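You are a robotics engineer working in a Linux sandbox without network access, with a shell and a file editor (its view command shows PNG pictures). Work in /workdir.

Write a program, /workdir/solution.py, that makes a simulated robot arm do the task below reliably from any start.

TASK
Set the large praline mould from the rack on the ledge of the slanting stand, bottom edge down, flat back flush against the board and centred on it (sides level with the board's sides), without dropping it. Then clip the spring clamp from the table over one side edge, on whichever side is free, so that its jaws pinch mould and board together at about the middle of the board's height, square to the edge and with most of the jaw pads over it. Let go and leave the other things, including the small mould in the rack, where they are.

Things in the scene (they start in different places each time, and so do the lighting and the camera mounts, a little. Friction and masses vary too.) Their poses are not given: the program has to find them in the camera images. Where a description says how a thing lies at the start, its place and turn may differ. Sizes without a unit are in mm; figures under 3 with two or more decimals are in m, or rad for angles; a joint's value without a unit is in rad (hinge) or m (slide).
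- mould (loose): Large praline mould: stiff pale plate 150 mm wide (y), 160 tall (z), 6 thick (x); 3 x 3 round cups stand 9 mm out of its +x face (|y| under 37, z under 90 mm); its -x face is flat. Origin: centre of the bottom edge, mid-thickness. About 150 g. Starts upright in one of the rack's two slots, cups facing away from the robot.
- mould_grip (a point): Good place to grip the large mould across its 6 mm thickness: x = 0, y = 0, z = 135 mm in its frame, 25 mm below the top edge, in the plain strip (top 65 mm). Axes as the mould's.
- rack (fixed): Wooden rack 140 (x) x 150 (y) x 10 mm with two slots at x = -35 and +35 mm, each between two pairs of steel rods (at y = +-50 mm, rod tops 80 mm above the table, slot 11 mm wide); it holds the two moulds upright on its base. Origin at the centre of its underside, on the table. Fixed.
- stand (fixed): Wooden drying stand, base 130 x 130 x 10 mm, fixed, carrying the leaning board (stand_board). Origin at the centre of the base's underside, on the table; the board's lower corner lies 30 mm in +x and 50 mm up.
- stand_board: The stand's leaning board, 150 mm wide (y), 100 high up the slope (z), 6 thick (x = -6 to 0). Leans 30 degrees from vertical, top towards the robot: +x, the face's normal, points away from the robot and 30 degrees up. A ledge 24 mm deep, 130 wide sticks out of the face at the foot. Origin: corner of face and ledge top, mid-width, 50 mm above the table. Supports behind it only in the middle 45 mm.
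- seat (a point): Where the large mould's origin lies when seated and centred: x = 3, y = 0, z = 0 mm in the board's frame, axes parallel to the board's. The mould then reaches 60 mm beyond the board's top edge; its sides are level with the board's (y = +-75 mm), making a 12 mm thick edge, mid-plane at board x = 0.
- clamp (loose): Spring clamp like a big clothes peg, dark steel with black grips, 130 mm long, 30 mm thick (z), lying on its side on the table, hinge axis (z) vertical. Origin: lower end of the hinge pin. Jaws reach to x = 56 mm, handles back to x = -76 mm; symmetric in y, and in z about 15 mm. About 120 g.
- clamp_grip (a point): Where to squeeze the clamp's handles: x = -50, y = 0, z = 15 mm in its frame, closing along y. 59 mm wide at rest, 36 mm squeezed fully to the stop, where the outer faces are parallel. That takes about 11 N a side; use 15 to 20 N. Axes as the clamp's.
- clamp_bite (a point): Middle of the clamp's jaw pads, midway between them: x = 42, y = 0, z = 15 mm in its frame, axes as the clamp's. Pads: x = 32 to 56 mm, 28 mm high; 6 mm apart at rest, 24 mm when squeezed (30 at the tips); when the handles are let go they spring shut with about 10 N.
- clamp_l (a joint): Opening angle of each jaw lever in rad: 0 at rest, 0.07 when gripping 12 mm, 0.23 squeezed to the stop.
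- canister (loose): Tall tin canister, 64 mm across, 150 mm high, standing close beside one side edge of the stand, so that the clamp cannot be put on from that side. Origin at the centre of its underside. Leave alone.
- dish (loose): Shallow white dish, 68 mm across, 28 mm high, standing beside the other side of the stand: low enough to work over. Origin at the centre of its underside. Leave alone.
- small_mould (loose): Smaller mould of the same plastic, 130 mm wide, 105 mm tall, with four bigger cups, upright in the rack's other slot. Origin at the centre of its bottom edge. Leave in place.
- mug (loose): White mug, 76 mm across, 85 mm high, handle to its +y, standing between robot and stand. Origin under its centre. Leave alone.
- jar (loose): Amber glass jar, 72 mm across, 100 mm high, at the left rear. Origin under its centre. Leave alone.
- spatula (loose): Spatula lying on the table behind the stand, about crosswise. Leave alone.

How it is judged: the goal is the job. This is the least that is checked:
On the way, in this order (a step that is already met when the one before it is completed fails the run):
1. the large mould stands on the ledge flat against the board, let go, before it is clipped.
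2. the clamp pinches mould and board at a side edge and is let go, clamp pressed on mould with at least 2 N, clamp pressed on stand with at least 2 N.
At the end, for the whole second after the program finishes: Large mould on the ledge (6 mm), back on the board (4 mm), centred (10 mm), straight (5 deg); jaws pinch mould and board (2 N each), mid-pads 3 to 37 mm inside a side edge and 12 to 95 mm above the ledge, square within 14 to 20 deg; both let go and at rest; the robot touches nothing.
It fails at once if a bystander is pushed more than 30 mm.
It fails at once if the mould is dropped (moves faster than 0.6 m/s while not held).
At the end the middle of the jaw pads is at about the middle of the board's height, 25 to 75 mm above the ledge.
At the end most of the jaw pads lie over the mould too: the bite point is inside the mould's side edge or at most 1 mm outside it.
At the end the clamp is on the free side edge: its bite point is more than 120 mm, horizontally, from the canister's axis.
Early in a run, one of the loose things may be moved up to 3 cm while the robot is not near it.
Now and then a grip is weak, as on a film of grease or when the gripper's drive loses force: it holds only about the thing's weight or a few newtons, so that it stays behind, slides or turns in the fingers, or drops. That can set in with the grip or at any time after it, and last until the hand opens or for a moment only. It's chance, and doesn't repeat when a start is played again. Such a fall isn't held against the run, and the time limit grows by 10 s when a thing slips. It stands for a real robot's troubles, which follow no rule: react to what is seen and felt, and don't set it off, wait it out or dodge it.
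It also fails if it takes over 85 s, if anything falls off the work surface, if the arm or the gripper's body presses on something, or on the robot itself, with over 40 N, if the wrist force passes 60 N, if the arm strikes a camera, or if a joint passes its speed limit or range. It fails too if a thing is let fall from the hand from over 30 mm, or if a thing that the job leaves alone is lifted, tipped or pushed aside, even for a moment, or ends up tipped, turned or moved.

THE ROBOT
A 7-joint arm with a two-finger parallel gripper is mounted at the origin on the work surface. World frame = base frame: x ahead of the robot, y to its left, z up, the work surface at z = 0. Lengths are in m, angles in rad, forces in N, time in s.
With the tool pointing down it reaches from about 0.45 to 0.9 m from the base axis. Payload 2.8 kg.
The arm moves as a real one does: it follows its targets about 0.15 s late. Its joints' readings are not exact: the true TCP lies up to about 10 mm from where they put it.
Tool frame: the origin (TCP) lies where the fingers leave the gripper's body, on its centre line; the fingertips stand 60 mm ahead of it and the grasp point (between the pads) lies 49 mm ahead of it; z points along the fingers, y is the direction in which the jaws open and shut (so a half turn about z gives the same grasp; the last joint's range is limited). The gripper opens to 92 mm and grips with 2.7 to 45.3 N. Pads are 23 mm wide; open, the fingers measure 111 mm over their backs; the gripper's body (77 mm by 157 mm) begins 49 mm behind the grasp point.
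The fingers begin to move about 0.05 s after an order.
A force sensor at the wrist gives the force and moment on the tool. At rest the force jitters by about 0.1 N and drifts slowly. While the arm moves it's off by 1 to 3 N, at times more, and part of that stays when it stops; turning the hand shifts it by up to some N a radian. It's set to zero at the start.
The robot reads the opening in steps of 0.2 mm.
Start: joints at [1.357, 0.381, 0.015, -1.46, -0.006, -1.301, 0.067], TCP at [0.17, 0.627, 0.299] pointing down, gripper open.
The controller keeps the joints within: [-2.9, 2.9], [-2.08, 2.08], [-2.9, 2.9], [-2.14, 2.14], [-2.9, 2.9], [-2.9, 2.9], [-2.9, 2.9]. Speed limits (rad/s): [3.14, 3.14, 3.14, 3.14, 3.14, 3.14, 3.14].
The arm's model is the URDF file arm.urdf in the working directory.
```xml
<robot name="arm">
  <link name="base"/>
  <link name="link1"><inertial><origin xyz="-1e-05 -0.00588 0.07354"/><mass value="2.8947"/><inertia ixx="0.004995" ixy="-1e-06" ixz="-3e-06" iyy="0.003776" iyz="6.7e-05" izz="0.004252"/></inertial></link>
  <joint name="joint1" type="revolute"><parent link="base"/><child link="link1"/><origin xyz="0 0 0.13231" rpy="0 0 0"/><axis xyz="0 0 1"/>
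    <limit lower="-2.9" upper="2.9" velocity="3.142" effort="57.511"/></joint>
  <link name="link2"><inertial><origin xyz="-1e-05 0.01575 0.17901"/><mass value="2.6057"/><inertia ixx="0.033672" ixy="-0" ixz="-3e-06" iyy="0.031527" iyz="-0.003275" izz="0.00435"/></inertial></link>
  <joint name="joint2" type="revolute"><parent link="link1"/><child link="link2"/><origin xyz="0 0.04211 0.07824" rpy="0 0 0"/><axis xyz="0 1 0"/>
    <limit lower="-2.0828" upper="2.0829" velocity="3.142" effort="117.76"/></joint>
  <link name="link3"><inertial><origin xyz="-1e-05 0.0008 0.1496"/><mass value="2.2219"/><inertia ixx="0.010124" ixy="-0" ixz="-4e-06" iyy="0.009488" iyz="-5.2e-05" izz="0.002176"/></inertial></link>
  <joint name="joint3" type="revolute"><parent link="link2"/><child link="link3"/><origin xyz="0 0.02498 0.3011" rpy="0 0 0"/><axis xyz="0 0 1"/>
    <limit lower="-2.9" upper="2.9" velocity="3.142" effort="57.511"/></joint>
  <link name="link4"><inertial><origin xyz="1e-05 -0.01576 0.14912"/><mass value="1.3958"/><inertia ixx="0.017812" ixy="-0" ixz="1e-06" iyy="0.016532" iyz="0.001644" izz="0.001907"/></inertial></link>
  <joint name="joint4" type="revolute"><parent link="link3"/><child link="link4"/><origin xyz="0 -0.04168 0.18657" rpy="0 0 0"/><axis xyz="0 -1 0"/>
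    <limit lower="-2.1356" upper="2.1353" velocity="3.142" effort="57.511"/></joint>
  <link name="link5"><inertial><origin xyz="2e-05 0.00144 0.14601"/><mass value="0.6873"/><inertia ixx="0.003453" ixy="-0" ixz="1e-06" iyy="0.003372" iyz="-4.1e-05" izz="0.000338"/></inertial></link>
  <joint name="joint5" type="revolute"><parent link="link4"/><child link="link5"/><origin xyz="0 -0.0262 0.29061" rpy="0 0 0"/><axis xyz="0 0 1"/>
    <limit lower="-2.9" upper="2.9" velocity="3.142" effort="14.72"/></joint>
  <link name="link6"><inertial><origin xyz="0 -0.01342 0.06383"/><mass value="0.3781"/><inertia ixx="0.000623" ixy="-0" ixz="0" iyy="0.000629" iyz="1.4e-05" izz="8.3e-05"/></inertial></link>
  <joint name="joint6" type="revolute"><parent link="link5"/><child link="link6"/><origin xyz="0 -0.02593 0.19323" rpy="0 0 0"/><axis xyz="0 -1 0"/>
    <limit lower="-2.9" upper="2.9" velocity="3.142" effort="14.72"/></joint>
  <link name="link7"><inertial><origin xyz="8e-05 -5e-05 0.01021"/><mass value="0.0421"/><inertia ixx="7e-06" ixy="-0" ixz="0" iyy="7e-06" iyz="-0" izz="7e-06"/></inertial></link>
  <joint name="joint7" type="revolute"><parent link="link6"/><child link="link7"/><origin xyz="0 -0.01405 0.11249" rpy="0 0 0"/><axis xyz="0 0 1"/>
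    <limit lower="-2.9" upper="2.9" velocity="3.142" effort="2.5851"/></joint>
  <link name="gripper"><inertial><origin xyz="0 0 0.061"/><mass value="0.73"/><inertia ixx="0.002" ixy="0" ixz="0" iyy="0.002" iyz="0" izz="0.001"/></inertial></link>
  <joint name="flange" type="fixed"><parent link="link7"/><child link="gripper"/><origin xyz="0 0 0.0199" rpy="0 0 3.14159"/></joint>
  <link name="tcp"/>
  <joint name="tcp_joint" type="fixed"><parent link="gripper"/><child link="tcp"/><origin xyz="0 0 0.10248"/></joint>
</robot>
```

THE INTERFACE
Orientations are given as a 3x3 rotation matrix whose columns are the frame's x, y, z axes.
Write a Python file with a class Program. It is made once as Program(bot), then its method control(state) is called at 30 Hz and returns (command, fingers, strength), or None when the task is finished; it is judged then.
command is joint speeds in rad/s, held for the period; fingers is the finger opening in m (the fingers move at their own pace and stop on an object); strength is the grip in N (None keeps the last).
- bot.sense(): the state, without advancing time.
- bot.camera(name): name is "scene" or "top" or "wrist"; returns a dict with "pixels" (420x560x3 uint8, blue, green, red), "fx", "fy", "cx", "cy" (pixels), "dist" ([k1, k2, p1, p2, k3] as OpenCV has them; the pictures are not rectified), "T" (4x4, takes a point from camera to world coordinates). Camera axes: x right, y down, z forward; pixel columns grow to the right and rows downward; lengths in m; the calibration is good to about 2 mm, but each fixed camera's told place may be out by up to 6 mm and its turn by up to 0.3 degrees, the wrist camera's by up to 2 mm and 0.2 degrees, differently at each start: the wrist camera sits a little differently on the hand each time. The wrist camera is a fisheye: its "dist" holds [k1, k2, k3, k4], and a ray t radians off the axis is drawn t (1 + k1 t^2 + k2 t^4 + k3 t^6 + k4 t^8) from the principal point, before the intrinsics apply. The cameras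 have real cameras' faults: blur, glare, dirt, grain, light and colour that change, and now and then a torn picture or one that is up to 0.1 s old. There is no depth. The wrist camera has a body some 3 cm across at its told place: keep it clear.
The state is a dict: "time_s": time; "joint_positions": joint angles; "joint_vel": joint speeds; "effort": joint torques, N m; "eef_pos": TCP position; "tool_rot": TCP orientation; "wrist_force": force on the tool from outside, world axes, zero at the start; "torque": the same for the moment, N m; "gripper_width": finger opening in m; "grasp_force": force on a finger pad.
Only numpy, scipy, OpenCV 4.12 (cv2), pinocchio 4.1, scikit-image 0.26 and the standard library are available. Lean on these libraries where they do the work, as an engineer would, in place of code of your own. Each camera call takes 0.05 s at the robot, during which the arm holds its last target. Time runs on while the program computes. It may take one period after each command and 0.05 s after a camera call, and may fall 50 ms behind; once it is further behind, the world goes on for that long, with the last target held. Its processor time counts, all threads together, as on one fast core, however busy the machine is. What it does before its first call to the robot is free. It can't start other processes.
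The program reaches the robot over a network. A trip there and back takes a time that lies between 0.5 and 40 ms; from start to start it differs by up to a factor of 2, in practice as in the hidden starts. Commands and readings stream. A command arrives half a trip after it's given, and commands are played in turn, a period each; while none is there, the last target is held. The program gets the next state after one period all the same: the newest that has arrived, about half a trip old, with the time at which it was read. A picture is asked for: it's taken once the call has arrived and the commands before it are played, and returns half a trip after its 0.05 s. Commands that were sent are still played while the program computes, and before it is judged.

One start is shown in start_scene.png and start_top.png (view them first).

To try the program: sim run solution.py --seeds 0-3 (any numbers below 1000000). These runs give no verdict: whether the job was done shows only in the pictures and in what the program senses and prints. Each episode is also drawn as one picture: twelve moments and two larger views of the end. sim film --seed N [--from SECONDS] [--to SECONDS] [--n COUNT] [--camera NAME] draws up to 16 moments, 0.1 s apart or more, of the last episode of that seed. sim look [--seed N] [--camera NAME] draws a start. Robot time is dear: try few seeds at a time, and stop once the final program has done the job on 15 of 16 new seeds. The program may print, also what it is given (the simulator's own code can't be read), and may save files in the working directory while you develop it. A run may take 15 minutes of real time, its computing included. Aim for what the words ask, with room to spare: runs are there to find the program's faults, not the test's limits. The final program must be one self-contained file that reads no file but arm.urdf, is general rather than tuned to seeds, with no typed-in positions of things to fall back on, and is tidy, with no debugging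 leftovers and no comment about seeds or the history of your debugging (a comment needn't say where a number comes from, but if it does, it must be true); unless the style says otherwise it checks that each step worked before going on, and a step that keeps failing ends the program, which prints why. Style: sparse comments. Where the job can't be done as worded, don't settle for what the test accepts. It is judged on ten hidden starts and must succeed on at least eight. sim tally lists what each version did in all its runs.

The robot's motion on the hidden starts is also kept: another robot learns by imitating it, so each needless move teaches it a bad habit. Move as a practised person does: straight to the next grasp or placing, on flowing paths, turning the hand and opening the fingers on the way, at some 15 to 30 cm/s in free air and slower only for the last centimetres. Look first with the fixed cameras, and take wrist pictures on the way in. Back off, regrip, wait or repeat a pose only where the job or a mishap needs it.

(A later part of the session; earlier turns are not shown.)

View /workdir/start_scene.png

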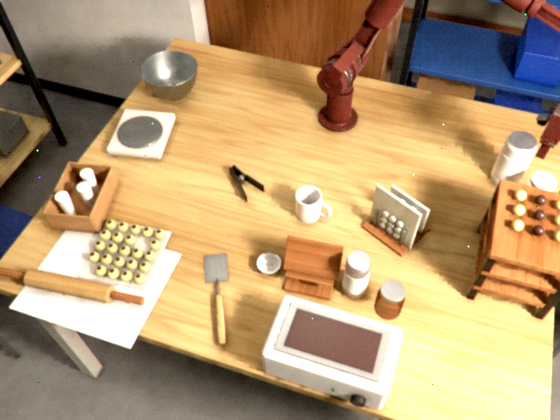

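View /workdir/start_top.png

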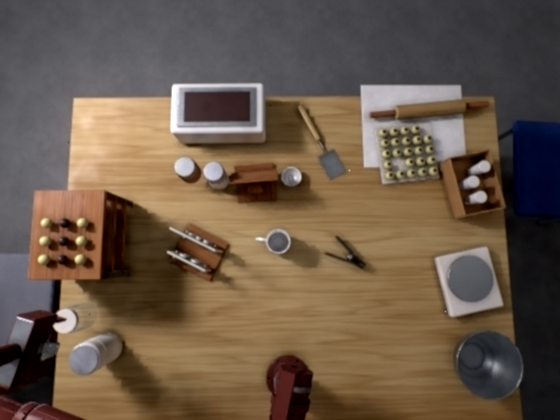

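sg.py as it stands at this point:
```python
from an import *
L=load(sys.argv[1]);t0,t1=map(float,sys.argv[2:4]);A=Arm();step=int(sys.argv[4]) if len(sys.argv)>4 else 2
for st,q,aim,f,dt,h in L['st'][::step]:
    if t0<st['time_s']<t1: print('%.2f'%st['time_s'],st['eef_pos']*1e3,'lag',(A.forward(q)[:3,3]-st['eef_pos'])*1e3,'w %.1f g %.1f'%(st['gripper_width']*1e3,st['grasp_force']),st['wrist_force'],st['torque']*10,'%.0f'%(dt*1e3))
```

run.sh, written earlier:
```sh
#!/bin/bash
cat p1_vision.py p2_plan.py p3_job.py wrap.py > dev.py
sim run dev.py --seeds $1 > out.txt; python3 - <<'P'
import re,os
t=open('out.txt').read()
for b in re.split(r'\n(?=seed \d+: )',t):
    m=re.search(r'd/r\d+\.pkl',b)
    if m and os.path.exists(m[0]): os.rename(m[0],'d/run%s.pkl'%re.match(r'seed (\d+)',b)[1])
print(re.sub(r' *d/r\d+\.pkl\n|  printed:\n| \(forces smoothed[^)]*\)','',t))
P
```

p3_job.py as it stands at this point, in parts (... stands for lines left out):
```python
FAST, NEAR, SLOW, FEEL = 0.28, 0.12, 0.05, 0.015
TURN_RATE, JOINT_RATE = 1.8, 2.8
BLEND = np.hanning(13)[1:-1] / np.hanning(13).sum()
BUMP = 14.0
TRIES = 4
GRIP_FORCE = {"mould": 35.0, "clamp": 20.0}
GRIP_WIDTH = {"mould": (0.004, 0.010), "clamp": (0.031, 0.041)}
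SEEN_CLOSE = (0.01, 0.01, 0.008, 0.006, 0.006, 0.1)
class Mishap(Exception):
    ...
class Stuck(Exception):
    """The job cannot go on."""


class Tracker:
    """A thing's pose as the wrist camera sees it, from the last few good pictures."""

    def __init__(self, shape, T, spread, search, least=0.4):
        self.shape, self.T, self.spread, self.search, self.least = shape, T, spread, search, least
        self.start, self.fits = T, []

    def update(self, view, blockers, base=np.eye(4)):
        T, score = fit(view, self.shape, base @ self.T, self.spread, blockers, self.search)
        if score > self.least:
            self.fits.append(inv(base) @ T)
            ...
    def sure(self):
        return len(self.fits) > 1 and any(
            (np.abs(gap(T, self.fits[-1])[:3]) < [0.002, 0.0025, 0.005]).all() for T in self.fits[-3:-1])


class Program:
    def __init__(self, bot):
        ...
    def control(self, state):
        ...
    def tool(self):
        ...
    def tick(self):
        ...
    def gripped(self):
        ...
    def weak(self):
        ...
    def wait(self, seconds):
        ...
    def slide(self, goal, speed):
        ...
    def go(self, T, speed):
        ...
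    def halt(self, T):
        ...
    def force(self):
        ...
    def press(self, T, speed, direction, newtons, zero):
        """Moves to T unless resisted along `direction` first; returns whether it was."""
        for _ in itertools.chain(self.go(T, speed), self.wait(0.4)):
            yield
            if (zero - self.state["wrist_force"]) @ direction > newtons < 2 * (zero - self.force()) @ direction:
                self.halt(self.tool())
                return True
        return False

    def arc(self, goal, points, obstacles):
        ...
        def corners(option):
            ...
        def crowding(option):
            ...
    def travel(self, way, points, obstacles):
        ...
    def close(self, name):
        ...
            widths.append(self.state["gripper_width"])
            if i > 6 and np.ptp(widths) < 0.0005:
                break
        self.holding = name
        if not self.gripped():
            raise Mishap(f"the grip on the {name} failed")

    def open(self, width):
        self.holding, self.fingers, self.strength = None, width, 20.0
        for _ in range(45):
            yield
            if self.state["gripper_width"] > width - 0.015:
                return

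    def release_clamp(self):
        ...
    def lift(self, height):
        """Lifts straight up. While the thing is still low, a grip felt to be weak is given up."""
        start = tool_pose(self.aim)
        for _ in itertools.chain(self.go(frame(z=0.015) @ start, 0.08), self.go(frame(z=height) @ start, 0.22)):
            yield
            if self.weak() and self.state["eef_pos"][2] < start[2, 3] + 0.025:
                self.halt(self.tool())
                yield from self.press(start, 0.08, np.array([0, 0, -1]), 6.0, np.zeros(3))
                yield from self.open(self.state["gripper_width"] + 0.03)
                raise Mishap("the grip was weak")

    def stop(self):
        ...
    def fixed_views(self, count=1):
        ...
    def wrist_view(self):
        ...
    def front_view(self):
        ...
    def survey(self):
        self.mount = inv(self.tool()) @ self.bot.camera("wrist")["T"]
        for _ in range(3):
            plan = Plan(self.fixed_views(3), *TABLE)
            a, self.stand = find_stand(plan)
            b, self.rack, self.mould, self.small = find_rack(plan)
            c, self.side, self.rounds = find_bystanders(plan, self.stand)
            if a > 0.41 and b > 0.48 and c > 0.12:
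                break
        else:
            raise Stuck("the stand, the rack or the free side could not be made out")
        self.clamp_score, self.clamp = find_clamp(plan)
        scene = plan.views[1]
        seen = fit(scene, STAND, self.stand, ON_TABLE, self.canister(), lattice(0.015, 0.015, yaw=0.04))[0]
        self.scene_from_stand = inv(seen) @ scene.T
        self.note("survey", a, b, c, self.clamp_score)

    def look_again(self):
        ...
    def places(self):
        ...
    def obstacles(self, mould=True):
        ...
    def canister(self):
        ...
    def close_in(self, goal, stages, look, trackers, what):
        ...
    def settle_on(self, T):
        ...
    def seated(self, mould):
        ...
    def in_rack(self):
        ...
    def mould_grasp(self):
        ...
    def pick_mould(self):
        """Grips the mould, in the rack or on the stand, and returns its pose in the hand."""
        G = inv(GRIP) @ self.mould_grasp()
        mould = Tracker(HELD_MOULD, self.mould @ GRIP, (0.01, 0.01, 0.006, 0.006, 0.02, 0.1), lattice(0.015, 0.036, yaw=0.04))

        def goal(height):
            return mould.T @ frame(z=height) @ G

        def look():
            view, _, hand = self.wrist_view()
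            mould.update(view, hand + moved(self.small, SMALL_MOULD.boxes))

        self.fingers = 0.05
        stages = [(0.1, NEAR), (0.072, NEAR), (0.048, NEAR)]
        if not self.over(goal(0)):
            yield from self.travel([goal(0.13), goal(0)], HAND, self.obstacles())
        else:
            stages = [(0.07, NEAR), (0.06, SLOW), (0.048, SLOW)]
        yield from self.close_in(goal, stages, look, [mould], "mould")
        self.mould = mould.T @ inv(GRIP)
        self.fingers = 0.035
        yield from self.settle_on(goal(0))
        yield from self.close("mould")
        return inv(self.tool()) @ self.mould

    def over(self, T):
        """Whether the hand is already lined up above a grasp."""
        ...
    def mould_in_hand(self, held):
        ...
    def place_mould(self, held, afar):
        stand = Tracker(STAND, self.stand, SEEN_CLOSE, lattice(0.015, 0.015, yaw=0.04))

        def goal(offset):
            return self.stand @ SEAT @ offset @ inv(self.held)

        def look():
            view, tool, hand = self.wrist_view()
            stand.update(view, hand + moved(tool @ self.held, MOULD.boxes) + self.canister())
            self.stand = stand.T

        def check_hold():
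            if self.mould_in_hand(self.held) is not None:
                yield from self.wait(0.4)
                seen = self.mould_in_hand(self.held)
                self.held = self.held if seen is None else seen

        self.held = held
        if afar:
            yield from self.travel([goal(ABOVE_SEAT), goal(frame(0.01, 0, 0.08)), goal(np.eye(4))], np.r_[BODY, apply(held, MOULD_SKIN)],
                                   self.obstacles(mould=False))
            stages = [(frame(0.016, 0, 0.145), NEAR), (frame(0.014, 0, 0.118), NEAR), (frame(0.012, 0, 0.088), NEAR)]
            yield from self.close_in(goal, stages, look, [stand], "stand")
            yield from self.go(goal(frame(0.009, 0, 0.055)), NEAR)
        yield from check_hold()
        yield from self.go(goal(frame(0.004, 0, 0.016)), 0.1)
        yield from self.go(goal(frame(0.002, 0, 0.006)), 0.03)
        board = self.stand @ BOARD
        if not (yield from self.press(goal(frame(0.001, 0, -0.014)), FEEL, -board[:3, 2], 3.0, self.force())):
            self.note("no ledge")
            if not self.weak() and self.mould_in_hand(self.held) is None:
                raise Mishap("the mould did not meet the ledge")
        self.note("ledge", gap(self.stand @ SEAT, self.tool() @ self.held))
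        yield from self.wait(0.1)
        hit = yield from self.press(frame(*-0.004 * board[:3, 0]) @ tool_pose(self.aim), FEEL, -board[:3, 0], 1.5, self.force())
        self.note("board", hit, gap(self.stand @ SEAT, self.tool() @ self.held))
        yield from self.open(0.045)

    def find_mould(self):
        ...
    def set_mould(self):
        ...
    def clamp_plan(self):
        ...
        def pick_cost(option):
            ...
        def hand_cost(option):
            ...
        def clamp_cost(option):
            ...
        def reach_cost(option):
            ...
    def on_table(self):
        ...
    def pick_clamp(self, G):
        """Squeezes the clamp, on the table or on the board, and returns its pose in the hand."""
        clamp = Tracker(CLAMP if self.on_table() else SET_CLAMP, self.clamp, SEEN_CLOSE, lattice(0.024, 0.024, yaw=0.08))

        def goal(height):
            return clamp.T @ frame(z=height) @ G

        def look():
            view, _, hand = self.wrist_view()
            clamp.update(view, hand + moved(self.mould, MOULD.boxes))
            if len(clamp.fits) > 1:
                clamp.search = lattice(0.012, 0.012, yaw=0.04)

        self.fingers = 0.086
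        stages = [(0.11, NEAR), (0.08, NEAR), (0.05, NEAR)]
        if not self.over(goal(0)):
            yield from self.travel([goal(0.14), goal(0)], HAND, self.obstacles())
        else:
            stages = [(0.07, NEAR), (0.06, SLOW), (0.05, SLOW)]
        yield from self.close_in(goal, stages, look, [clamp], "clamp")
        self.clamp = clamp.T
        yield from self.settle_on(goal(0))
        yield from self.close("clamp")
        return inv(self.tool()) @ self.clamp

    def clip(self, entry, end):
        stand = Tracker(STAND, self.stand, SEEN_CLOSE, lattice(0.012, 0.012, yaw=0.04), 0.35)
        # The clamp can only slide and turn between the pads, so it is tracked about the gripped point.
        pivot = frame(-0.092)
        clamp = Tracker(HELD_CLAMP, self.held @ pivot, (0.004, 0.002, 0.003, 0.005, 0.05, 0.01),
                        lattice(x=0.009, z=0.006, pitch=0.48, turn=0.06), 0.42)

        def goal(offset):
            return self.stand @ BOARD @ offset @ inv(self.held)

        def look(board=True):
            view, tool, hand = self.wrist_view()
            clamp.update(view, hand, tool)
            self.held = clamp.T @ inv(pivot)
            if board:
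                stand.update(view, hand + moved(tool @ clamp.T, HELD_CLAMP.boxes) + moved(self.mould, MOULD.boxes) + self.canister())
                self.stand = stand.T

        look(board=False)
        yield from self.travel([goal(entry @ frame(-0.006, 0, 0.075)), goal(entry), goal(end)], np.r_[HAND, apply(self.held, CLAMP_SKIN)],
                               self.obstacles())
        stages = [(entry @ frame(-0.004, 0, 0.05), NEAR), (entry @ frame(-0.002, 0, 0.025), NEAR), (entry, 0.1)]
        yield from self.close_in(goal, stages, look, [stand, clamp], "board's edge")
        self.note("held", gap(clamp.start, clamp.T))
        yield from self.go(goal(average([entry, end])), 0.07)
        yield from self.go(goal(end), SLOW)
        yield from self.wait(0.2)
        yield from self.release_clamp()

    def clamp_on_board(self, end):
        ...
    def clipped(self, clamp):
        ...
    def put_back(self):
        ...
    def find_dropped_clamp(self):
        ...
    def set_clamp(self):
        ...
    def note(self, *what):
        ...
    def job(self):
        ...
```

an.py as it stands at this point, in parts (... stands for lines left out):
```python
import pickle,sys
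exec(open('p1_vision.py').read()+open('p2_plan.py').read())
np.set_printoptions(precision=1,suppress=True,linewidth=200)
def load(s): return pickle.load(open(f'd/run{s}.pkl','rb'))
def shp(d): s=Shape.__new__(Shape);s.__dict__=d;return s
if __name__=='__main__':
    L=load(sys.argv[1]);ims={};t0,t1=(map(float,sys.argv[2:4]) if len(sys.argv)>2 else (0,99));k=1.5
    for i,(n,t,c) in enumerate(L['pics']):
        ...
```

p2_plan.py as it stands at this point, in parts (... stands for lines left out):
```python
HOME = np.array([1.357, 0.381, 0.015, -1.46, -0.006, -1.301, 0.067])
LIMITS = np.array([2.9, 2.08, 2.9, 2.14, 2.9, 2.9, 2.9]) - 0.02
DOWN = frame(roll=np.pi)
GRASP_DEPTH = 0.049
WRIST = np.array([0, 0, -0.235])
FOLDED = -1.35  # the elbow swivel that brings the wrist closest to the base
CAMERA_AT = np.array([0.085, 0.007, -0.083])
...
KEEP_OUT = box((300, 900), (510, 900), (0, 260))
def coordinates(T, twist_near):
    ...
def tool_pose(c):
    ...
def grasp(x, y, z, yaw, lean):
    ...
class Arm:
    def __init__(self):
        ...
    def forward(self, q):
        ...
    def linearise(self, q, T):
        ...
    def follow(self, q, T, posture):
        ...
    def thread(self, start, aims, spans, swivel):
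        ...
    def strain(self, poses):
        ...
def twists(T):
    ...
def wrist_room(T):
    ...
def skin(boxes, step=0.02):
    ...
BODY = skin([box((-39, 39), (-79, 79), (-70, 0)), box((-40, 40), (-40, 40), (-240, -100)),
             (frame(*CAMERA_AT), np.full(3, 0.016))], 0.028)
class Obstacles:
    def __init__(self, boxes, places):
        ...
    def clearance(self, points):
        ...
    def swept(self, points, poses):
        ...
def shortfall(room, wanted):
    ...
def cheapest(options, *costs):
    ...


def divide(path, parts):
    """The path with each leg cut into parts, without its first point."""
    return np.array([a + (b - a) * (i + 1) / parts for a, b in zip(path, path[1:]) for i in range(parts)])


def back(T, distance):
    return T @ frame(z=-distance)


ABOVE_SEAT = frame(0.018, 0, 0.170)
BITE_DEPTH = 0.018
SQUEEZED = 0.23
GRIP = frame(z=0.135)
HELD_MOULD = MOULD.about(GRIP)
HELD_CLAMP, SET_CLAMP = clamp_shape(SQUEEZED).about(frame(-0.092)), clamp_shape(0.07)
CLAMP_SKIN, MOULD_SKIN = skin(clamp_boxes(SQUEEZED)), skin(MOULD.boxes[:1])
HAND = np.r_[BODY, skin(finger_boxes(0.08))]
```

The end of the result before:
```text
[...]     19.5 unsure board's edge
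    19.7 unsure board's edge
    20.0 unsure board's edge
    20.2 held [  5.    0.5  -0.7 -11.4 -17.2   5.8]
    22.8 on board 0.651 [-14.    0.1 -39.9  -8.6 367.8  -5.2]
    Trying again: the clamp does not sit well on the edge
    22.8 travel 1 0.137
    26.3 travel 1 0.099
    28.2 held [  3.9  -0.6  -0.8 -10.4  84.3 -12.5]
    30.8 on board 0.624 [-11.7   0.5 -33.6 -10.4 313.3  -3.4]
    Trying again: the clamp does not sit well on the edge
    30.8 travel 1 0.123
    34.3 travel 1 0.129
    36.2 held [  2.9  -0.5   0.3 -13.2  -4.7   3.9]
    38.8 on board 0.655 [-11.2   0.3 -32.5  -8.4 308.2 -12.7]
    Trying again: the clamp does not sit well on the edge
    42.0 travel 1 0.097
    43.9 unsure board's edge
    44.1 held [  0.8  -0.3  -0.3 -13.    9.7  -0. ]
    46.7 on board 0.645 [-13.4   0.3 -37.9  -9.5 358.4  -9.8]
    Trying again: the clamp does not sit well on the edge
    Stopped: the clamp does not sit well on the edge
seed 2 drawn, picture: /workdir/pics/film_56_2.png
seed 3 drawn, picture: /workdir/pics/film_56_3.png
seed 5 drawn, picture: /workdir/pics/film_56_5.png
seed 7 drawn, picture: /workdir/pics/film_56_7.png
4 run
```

```bash
cd /workdir; export OMP_NUM_THREADS=1 OPENBLAS_NUM_THREADS=1
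python3 - <<'E'
s=open('p3_job.py').read()
a=s.index("        yield from self.go(goal(frame(0.004, 0, 0.016)), 0.1)");b=s.index("        yield from self.open(0.045)")
s=s[:a]+'''        yield from self.go(goal(frame(0.005, 0, 0.026)), 0.1)
        yield from self.go(goal(frame(0.004, 0, 0.019)), 0.03)
        normal, _, up = (self.stand @ BOARD)[:3, :3].T
        hit = yield from self.press(goal(frame(-0.005, 0, 0.011)), 0.02, -normal, 1.5, self.force())
        self.note("board", hit, gap(self.stand @ SEAT, self.tool() @ self.held))
        if not (yield from self.press(frame(*-0.03 * up) @ tool_pose(self.aim), FEEL, -up, 3.5, self.force())):
            self.note("no ledge")
            if not self.weak():
                raise Mishap("the mould did not meet the ledge")
        self.note("ledge", gap(self.stand @ SEAT, self.tool() @ self.held), self.force())
'''+s[b:]
s=s.replace('''        yield from self.close("mould")
        return inv(self.tool()) @ self.mould
''','''        yield from self.close("mould")
        # The pads square the plate up between them.
        x, y, z, _, _, _ = gap(self.tool() @ inv(G), mould.T)
        return inv(G) @ frame(0, y, z) @ inv(GRIP)
''')
s=s.replace('''                self.halt(self.tool())
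                return True''','''                self.halt(frame(*-0.0005 * direction) @ self.tool())
                self.calm_from = self.state["time_s"] + 0.6
                return True''')
open('p3_job.py','w').write(s)
E
cat > wrap2.py <<'E'
TRIES=6
class Program(Program):
    n=0
    def clipped(s,c): return False
    def release_clamp(s):
        k=s.n; s.n+=1
        nrm=(s.stand@BOARD)[:3,0]
        if k in (2,3,4):
            sg=-1 if k<4 else 1
            yield from s.wait(.1)
            hit=yield from s.press(frame(*(sg*.012*nrm))@tool_pose(s.aim),.015,sg*nrm,2.0,s.force())
            yield from s.wait(.2); print('pressed',hit,s.force())
        print('variant',k)
        s.holding=None
        if k==3:
            yield from _P.release_clamp(s)
        else:
            s.fingers=.092; s.strength=20. if k==0 else 45. if k<5 else 3.
            for i in range(10):
                yield
                print('%.0f/%.0f'%(s.state['gripper_width']*1e3,s.state['grasp_force']),end=' ')
            print()
            s.fingers=.08;s.strength=20.
E
sed -i 's/wrap.py > dev.py/wrap.py $2 > dev.py/' run.sh; ./run.sh 7 wrap2.py | grep -v -E "travel|Trying"; python3 an.py 3 0 10
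```

View /workdir/pics/a.png

```text
seed 7: ran (64.45 s, 0.99 s of it while the program computed)
  peaks: {'wrist_N': 11.25, 'joint_speed': 0.55}
    0.0 survey 0.569 0.723 0.378 0.56235194
    0.0 mould grasp [ 0. -0. -1.] 0.068 0.104
    9.7 in hand 0.646 [ -0.    2.    7.1 -11.8  -0.   -0. ]
    10.9 board True [ 0.8  0.5 15.7  0.9 -1.6  4.9]
    12.5 ledge [ 1.2  0.4 -2.6  0.4 -1.2  4.3] [-2.8 -0.8  2.6]
    12.7 on stand 0.716 [-0.   1.8  5.  -6.2  0.  -0. ]
    12.7 again 0.359 [  4.4 -18.7  -0.   -0.   -0.  -31.9]
    12.7 plan 0.091 [-0.092, 0.0, 0.002, 0.0, 0.2] 0.052 0.082 0.0
    19.8 held [  4.6   0.4  -0.9  -8.6 -23.7   4.6]
    variant 0
    36/20 36/10 40/7 46/6 53/5 61/0 70/0 78/0 85/0 88/0 
    22.1 on board 0.681 [ -8.8   0.9 -20.4  -2.7 159.1 -16.4]
    27.0 held [  2.5  -0.3  -1.9  -6.4 122.6  -6.5]
    variant 1
    35/45 35/32 39/7 45/6 53/5 61/0 69/0 77/0 84/0 88/0 
    29.3 on board 0.632 [ -9.3   0.7 -20.9 -10.4 188.5 -16.6]
    34.8 unsure board's edge
    35.0 unsure board's edge
    35.2 unsure board's edge
    35.5 held [  2.5  -0.5  -3.5 -14.9  94.1  -8.7]
    pressed True [ 1.6 -0.6 -0.6]
    variant 2
    35/45 35/33 39/7 45/6 53/5 61/0 69/0 77/0 84/0 88/0 
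    38.8 on board 0.721 [ -1.5   0.9  -3.1  -3.   26.3 -27.9]
    43.8 held [ 2.6 -0.3 -3.1 -8.4 81.4 -5.4]
    pressed True [ 1.5 -0.9 -0.9]
    variant 3
    47.4 on board 0.689 [ -1.4   0.7  -1.2  -0.6   6.5 -13.1]
    52.4 held [ 2.7 -0.3 -3.8 -6.4 90.3 -5.1]
    pressed True [-3.2 -0.  -2.4]
    variant 4
    35/45 35/33 39/7 45/6 53/5 61/1 69/0 77/0 84/0 88/0 
    55.8 on board 0.651 [ -1.9   0.6  -0.9  -8.   -3.5 -21.2]
    60.7 held [  2.1  -0.4  -3.5  -5.5 124.5  -7. ]
    variant 5
    49/3 56/1 60/0 66/0 74/0 81/0 86/0 89/0 90/0 91/0 
    63.0 on board 0.682 [ -7.5   1.1  -3.8  -5.9  40.  -16.1]
    Stopped: the clamp does not sit well on the edge
seed 7 drawn, picture: /workdir/pics/film_57_7.png
1 run

7 4.8 nb 2 0.82 [-0.2  8.5  6.4 -0.1  0.9 22.3] [ 443.4 -242.5  151.4]
8 5.0 nb 2 0.83 [ 0.1  0.4  1.3 -0.1 -2.6 -2.3] [ 443.6 -242.1  152.7]
9 5.3 nb 2 0.81 [ 0.1  0.6  1.5 -0.2 -1.5 -2.6] [ 443.9 -241.5  154.2]
10 8.5 nb 4 0.58 [-3.3  9.7 -0.7  0.1 -0.3 30.4] [561.8  78.6  -0.7]
11 8.8 nb 4 0.65 [ -0.7   1.5   5.8   1.4   0.5 -10.9] [561.   80.1   5.1]
12 9.1 nb 4 0.69 [ 1.  -0.6 -2.7 -0.6  0.4 -7.2] [562.   79.6   2.4]
```

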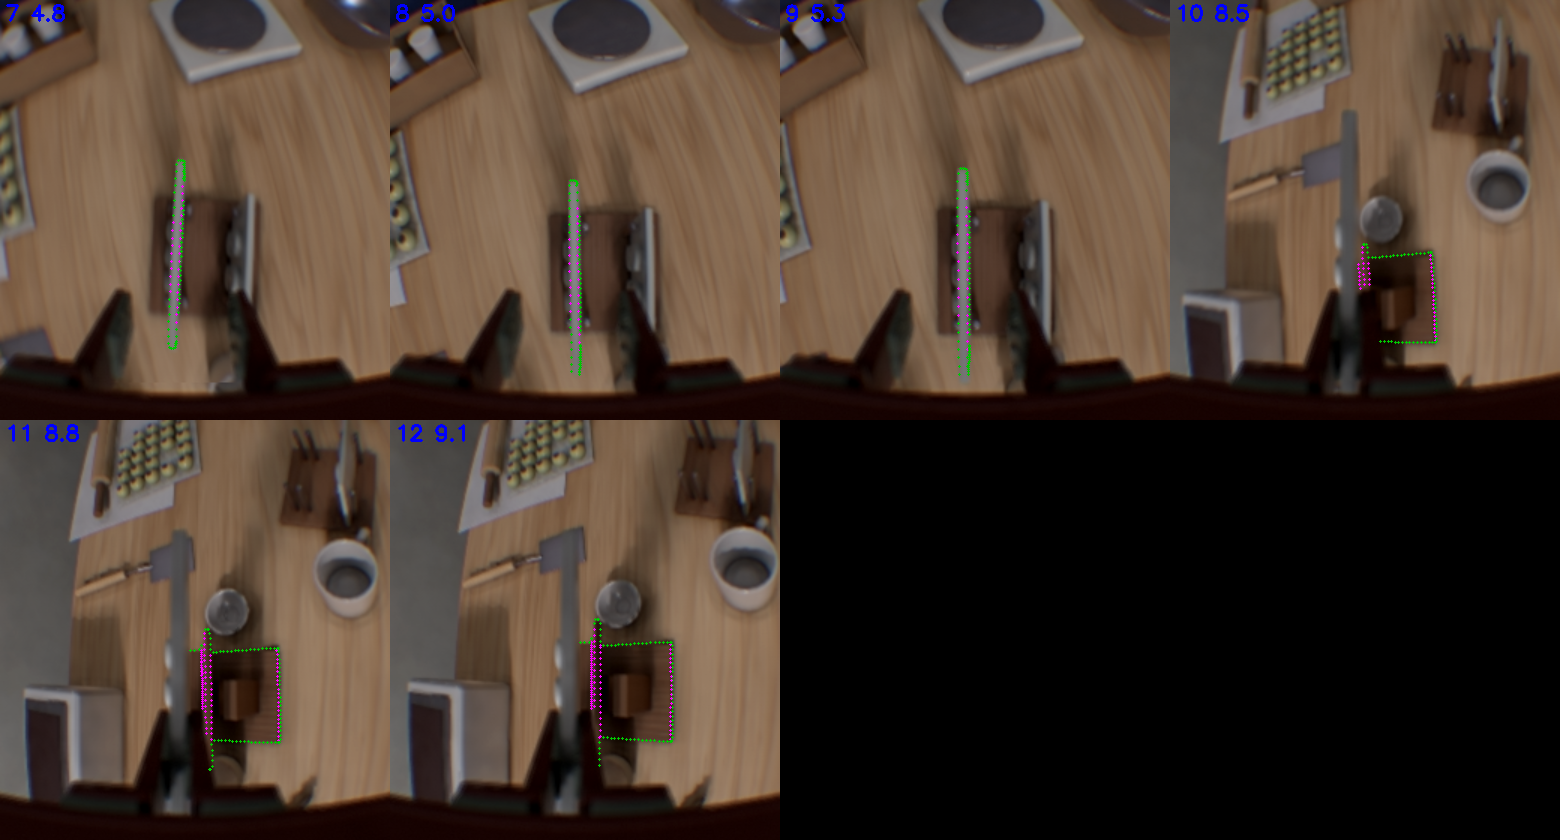

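```bash
cd /workdir; export OMP_NUM_THREADS=1 OPENBLAS_NUM_THREADS=1
python3 - <<'E'
s=open('p3_job.py').read()
a=s.index("    def release_clamp");b=s.index("    def lift(");s=s[:a]+s[b:]
s=s.replace('''        yield from self.go(goal(average([entry, end])), 0.07)
        yield from self.go(goal(end), SLOW)
        yield from self.wait(0.2)
        yield from self.release_clamp()
''','''        yield from self.go(goal(average([entry, end])), 0.08)
        yield from self.go(goal(end), SLOW)
        # With a jaw resting on the mould, and the spring free to snap shut, the clamp cannot sag as it is let go.
        normal = (self.stand @ BOARD)[:3, 0]
        hit = yield from self.press(goal(frame(-0.011) @ end), 0.018, -normal, 2.0, self.force())
        self.note("jaw", hit, gap(self.stand @ BOARD @ end, self.tool() @ self.held))
        self.holding, self.fingers, self.strength = None, 0.08, 4.0
        yield from self.open(0.08, 4.0)
''').replace("        self.holding, self.fingers, self.strength = None, 0.08, 4.0\n","")
s=s.replace('''    def open(self, width):
        self.holding, self.fingers, self.strength = None, width, 20.0''','''    def open(self, width, strength=20.0):
        self.holding, self.fingers, self.strength = None, width, strength''')
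s=s.replace('''        yield from self.close("clamp")
        return inv(self.tool()) @ self.clamp
''','''        yield from self.close("clamp")
        # Squeezing centres the clamp between the pads and rolls it a little forward.
        x, _, z = gap(self.tool() @ inv(G), self.clamp)[:3]
        return inv(G) @ frame(x + 0.005, 0, z)
''')
s=s.replace("lattice(x=0.009, z=0.006, pitch=0.48, turn=0.06), 0.42)","lattice(x=0.006, y=0.003, z=0.003, pitch=0.48, turn=0.06), 0.42)")
s=s.replace("x, y, z, _, _, _ = gap(self.tool() @ inv(G), mould.T)","_, y, z = gap(self.tool() @ inv(G), levelled(self.mould, (slot(1) if self.in_rack() else SEAT)[2, 3]) @ GRIP)[:3]")
s=s.replace('''            stand.update(view, hand + moved(tool @ self.held, MOULD.boxes) + self.canister())
            self.stand = stand.T''','''            stand.update(view, hand + moved(tool @ self.held, MOULD.boxes) + self.canister())
            self.stand = levelled(stand.T @ BOARD, BOARD[2, 3]) @ inv(BOARD)''')
s=s.replace("frame(0.005, 0, 0.026)), 0.1)","frame(0.005, 0, 0.021)), 0.1)").replace("frame(0.004, 0, 0.019)), 0.03)","frame(0.004, 0, 0.014)), 0.03)").replace("frame(-0.005, 0, 0.011)","frame(-0.005, 0, 0.007)").replace("-0.03 * up","-0.025 * up")
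s=s.replace('''search, least=0.4):
        self.shape, self.T, self.spread, self.search, self.least = shape, T, spread, search, least
        self.start, self.fits = T, []''','''search, least=0.4, spot=np.eye(4)):
        self.shape, self.T, self.spread, self.search, self.least, self.spot = shape, T, spread, search, least, spot
        self.start, self.fits = T, []''').replace("(np.abs(gap(T, self.fits[-1])[:3]) < [0.002, 0.0025, 0.005]).all()","(np.abs(gap(T @ self.spot, self.fits[-1] @ self.spot)[:3]) < [0.0025, 0.003, 0.008]).all()")
s=s.replace("lattice(0.015, 0.015, yaw=0.04))\n\n        def goal(offset)","lattice(0.015, 0.015, yaw=0.04), spot=BOARD)\n\n        def goal(offset)").replace("yaw=0.04), 0.35)","yaw=0.04), 0.35, BOARD @ end)")
open('p3_job.py','w').write(s)
s=open('p2_plan.py').read()
s=s.replace("def back(T",'''def levelled(T, height):
    """The pose slid along its own z to a known height, which is surer than one camera's sense of depth."""
    return T @ frame(z=(height - T[2, 3]) / T[2, 2])


def back(T''')
open('p2_plan.py','w').write(s)
E
./run.sh 2,3,5,8 | grep -v -E "travel 1 0|mould grasp"
```

```text
seed 2: ran (30.09 s, 2.41 s of it while the program computed)
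  peaks: {'wrist_N': 5.03, 'joint_speed': 0.61}
    0.0 survey 0.591 0.689 0.36 0.49177086
    9.7 in hand 0.754 [-0.   0.2  8.7 -8.7 -0.  -0. ]
    10.7 board True [ 4.2  0.1 14.2  0.3 -3.2 -3.3]
    12.1 ledge [ 4.5  0.6 -2.5  0.8 -3.  -2.8] [0.  0.4 0.6]
    12.3 on stand 0.661 [-0.  -0.9  3.1 -2.2 -0.  -0. ]
    12.3 again 0.479 [-18.4 -11.4  -0.    0.    0.  -35.2]
    12.3 plan 1.317 [-0.092, 0.0, 0.005, 0.0, 0.65] 0.052 0.082 0.12
    13.9 travel 2 0.097
    22.0 unsure board's edge
    22.3 held [ 1.  -0.5 -2.  -1.2 -0.3  2.1]
    24.1 jaw True [ 1.4  9.5 -1.7  2.4 -2.  -2.5]
    25.1 on board 0.323 [  5.7   5.2 -25.2  -3.8 -75.9  17.3]
    25.1 on board 0.333 [  7.4   4.9 -31.8  -5.7 -11.4  12.9]
    25.1 on board 0.328 [  7.9   4.8 -34.1  -4.8  10.5  12.3]
    Trying again: the clamp does not sit well on the edge
    25.1 where it was 0.117
    25.1 dropped 0.3605617 [519.3 -44.8  15. ]
    27.2 where it was 0.047
    27.2 dropped 0.3873644 [468.  -49.6  15. ]
    Stopped: the clamp has fallen where it cannot be gripped
seed 3: ran (23.84 s, 0.97 s of it while the program computed)
  peaks: {'wrist_N': 6.71, 'joint_speed': 0.59}
    0.0 survey 0.634 0.71 0.339 0.540389
    9.6 in hand 0.612 [-0.   1.9  3.3  9.5 -0.  -0. ]
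    10.9 board True [ 1.2  0.7 10.2  1.5 -5.  -4.5]
    12.0 ledge [ 1.3  1.3 -0.8 -0.3 -3.8 -3. ] [-0.4 -0.1  2.1]
    12.2 on stand 0.557 [-0.   2.   3.2 -4.1 -0.  -0. ]
    12.2 again 0.51 [  6.7 -20.   -0.   -0.   -0.   14.9]
    12.2 plan 0.058 [-0.092, 0.0, 0.002, 0.0, 0.1] 0.052 0.082 0.0
    20.0 held [  1.3  -0.6  -0.  -14.8 -40.    2. ]
    21.5 jaw True [ 1.2  4.7 -0.9  0.2 -1.3 -7.6]
    22.4 on board 0.669 [ -0.4  -0.3   6.4  10.9 -76.5 -11.8]
    22.4 on stand 0.654 [-0.   2.1  3.  -5.3  0.  -0. ]
    Done: the mould is clipped to the board.
seed 5: ran (23.49 s, 0.93 s of it while the program computed)
  peaks: {'wrist_N': 12.9, 'joint_speed': 0.55}
    0.0 survey 0.619 0.661 0.342 0.46273217
    9.2 in hand 0.808 [ 0.  -2.   0.8 -0.6 -0.   0. ]
    10.6 board True [-0.5  0.2  9.   0.5 -4.7  5. ]
    11.4 ledge [-0.2  1.1  1.6  2.  -4.2  2.9] [ 0.2 -0.2  2.7]
    11.6 on stand 0.824 [ 0.  -1.2  1.6  0.  -0.   0. ]
    11.6 again 0.508 [-26.4  14.2  -0.   -0.   -0.    0.4]
    11.6 plan 0.034 [-0.092, 0.0, 0.002, 0.0, 0.2] 0.052 0.082 0.0
    19.5 held [  0.   -0.8  -1.5  -9.7 -53.   22.9]
    21.1 jaw True [ 2.5  5.1 -1.   0.5 -3.  -6.6]
    22.1 on board 0.6 [  0.5  -0.1  -3.1   7.6  19.1 -12.6]
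    22.1 on stand 0.784 [ 0.  -0.2  2.2  8.4 -0.   0. ]
    Done: the mould is clipped to the board.
seed 8: ran (20.54 s, 0.9 s of it while the program computed)
  peaks: {'wrist_N': 7.77, 'joint_speed': 0.32}
    0.0 survey 0.674 0.67 0.446 0.58469677
    8.0 in hand 0.591 [-0.  -0.3  2.2  5.4 -0.  -0. ]
    9.3 board True [ 0.4  0.4  9.9  0.2 -3.9 -0.2]
    10.2 ledge [ 0.4  1.3  1.7  1.1 -2.9  0.3] [0.6 0.4 1.3]
    10.4 on stand 0.575 [-0.   1.3  3.1 -3.   0.  -0. ]
    10.4 again 0.651 [ 12.6 -10.5  -0.    0.   -0.   -6.8]
    10.4 plan 0.0 [-0.092, 0.0, 0.002, 0.0, 0.2] 0.052 0.082 0.0
    16.5 held [ -0.3   0.6  -1.6  -5.4 -57.4  -4.8]
    18.2 jaw True [ 1.6  5.5 -1.2 -0.9 -2.  -8.2]
    19.1 on board 0.636 [  0.4   0.   -0.9   5.7  -1.7 -12.2]
    19.1 on stand 0.693 [-0.   0.6  3.8  3.   0.  -0. ]
    Done: the mould is clipped to the board.
seed 2 drawn, picture: /workdir/pics/film_61_2.png
seed 3 drawn, picture: /workdir/pics/film_61_3.png
seed 5 drawn, picture: /workdir/pics/film_61_5.png
seed 8 drawn, picture: /workdir/pics/film_61_8.png
4 run
```

```bash
cd /workdir; python3 an.py 2 7 26; python3 sg.py 2 22.5 24.8 3; sim film --seed 2 --from 22.5 --to 25 --n 6
```

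View /workdir/pics/a.png

View /workdir/pics/film_61_2.png

```text
10 8.7 nb 4 0.42 [-7.4  5.6  0.  -0.9 -0.8 16.1] [510.  28.   0.]
11 9.0 nb 4 0.47 [ -2.1  -3.5   2.2  -1.3   0.3 -17.1] [507.4  24.8   2.2]
12 9.3 nb 4 0.53 [ 1.4  2.1 -5.3 -0.8  1.6 -2.7] [509.1  26.6  -3.1]
17 15.1 nb 7 0.47 [ 6.1  0.7 -0.5 -0.4  0.7 56.4] [386.7 243.4  14.5]
18 15.4 nb 7 0.41 [-0.4  0.5  0.6  2.9  0.9 -1.4] [387.2 243.   15.1]
19 15.7 nb 7 0.40 [-0.1  0.2 -0.7 -1.4  0.4 11.1] [387.4 242.8  14.4]
20 17.5 nb 7 0.51 [ 1.  -0.4  0.1 -0.2  0.1  3.1] [468.2 263.2  24.8]
21 21.4 nb 7 0.36 [ -0.4  -0.1  -1.4  -1.3 -16.   -2.5] [ 435.5 -162.6  221.5]
21 21.4 nb 4 0.44 [ 7.4 -6.   1.9 -1.7 -0.5  6.3] [513.8  19.8   1.9]
22 21.7 nb 7 0.41 [ -0.2  -0.1  -2.1  -1.1 -11.9   1.4] [ 440.8 -168.1  179. ]
22 21.7 nb 4 0.57 [  0.4  -0.3   0.3  -1.    2.1 -21.7] [514.1  19.5   2.3]
23 22.0 nb 7 0.40 [-0.2 -0.1 -1.9 -1.1  3.3  1.2] [ 451.5 -170.9  160.5]
23 22.0 nb 4 0.53 [-0.1  0.  -0.4 -1.4  1.8 -0.1] [514.   19.5   1.9]
24 22.2 nb 7 0.42 [-0.  -0.1 -2.  -1.  -0.4 -1.1] [ 464.3 -173.8  138.7]
24 22.2 nb 4 0.53 [-0.4 -0.3  0.6 -1.9 -1.   7.5] [513.5  19.3   2.5]
25 25.0 nb 7 0.32 [  5.7   5.2 -25.2  -3.8 -75.9  17.3] [514.3 -32.2  72.7]
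26 25.0 nb 7 0.33 [  7.4   4.9 -31.8  -5.7 -11.4  12.9] [517.4 -31.   66.7]
27 25.0 nb 7 0.33 [  7.9   4.8 -34.1  -4.8  10.5  12.3] [518.5 -30.8  64.6]
28 25.0 nb 7 0.12 [-13.5 -20.8  -0.1   0.6  -0.7 243.5] [396.1 266.1  15. ]
22.52 [ 444.7 -202.5  168.9] lag [ 4.3  7.5 -6.1] w 35.5 g 19.9 [-0.1 -0.4 -1.2] [-4.9  3.4 -0.1] 0
22.62 [ 446.7 -199.4  166. ] lag [ 5.8 10.7 -6.3] w 35.5 g 19.9 [-0.1 -1.  -0.5] [-5.   3.3 -0. ] 0
22.73 [ 449.5 -194.6  162.9] lag [ 6.6 12.1 -6.6] w 35.5 g 19.9 [-0.2 -0.3 -0.5] [-4.8  3.3 -0.1] 0
22.82 [ 452.8 -188.7  159.5] lag [ 6.1 11.3 -6. ] w 35.5 g 19.9 [ 0.2 -0.1 -1. ] [-4.9  3.3  0. ] 0
22.93 [ 456.2 -182.6  156.2] lag [ 4.9  9.1 -5.3] w 35.5 g 19.9 [-0.1 -0.5 -1. ] [-4.8  3.3 -0.1] 0
23.02 [ 459.2 -176.8  153.3] lag [ 3.9  7.2 -4.9] w 35.5 g 19.9 [-0.3 -0.6 -0.5] [-4.8  3.4 -0. ] 0
23.12 [ 461.9 -171.5  150.7] lag [ 3.3  5.7 -4.8] w 35.5 g 19.9 [-0.3 -0.3 -0.5] [-4.8  3.3  0. ] 0
23.23 [ 463.9 -168.   148.2] lag [ 3.1  5.7 -4.6] w 35.5 g 19.9 [ 0.3 -0.4 -0.8] [-4.9  3.3 -0. ] 0
23.32 [ 465.8 -164.5  145.7] lag [ 1.7  4.6 -4. ] w 35.5 g 19.9 [-0.1 -0.1 -1.1] [-4.9  3.3 -0.1] 0
23.43 [ 467.1 -161.6  143.5] lag [-0.6  2.4 -2.9] w 35.5 g 19.9 [-0.1 -0.4 -0.7] [-4.8  3.2 -0.1] 0
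23.52 [ 467.2 -159.8  141.9] lag [-2.3  0.9 -2.2] w 35.5 g 19.9 [-0.4 -0.4 -0.6] [-4.9  3.2 -0.1] 0
23.62 [ 466.4 -158.7  140.6] lag [-3.   0.1 -1.8] w 35.5 g 19.9 [ 0.2 -0.1 -0.9] [-4.9  3.3 -0.1] 0
23.73 [ 465.1 -157.9  139.4] lag [-3.3 -0.5 -1.6] w 35.5 g 19.9 [-0.1 -0.4 -0.7] [-4.8  3.3 -0.1] 0
23.82 [ 463.6 -157.4  138.3] lag [-3.3 -0.7 -1.3] w 35.5 g 19.9 [-0.1 -0.6 -0.3] [-4.8  3.3  0. ] 0
23.93 [ 462.1 -157.1  137.2] lag [-2.7 -0.9 -0.7] w 35.5 g 19.9 [-0.1 -0.5 -0.7] [-5.   3.3 -0. ] 0
24.02 [ 461.  -156.9  136.4] lag [-1.8 -1.  -0. ] w 35.5 g 19.9 [ 0.4  0.  -0.5] [-4.3  2.1 -1.1] 0
24.12 [ 460.7 -156.9  136.2] lag [ 0.4 -0.1  0.2] w 35.5 g 19.9 [2.  0.3 0.1] [-3.4  0.5 -2.4] 0
24.23 [ 460.5 -156.8  136.2] lag [ 0.6 -0.1  0.2] w 62.7 g 2.6 [ 1.3 -0.   1. ] [-3.   0.8 -0.9] 1
24.32 [ 460.3 -157.1  136.2] lag [ 0.5 -0.4  1. ] w 76.7 g 0.0 [-0.1 -0.3  0.3] [-3.3  2.4  0. ] 0
24.43 [ 460.1 -157.6  136.2] lag [-1.9 -3.4  5.7] w 79.6 g 0.0 [-0.1 -0.4  0.2] [-3.2  2.4 -0.1] 0
24.52 [ 458.8 -158.1  137.6] lag [-5.8 -9.7 13.7] w 79.9 g 0.0 [-0.1 -0.6 -0.2] [-3.2  2.5 -0. ] 0
24.62 [ 456.1 -162.1  143.5] lag [ -9.1 -13.8  18.8] w 80.1 g 0.0 [ 0.5 -0.3 -0.3] [-3.2  2.4 -0.1] 0
24.73 [ 451.5 -169.   152.9] lag [-10.3 -14.4  19.7] w 80.1 g 0.0 [-0.1 -0.8 -0.6] [-3.1  2.3 -0.1] 0
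picture: /workdir/pics/part_3_2.png
```

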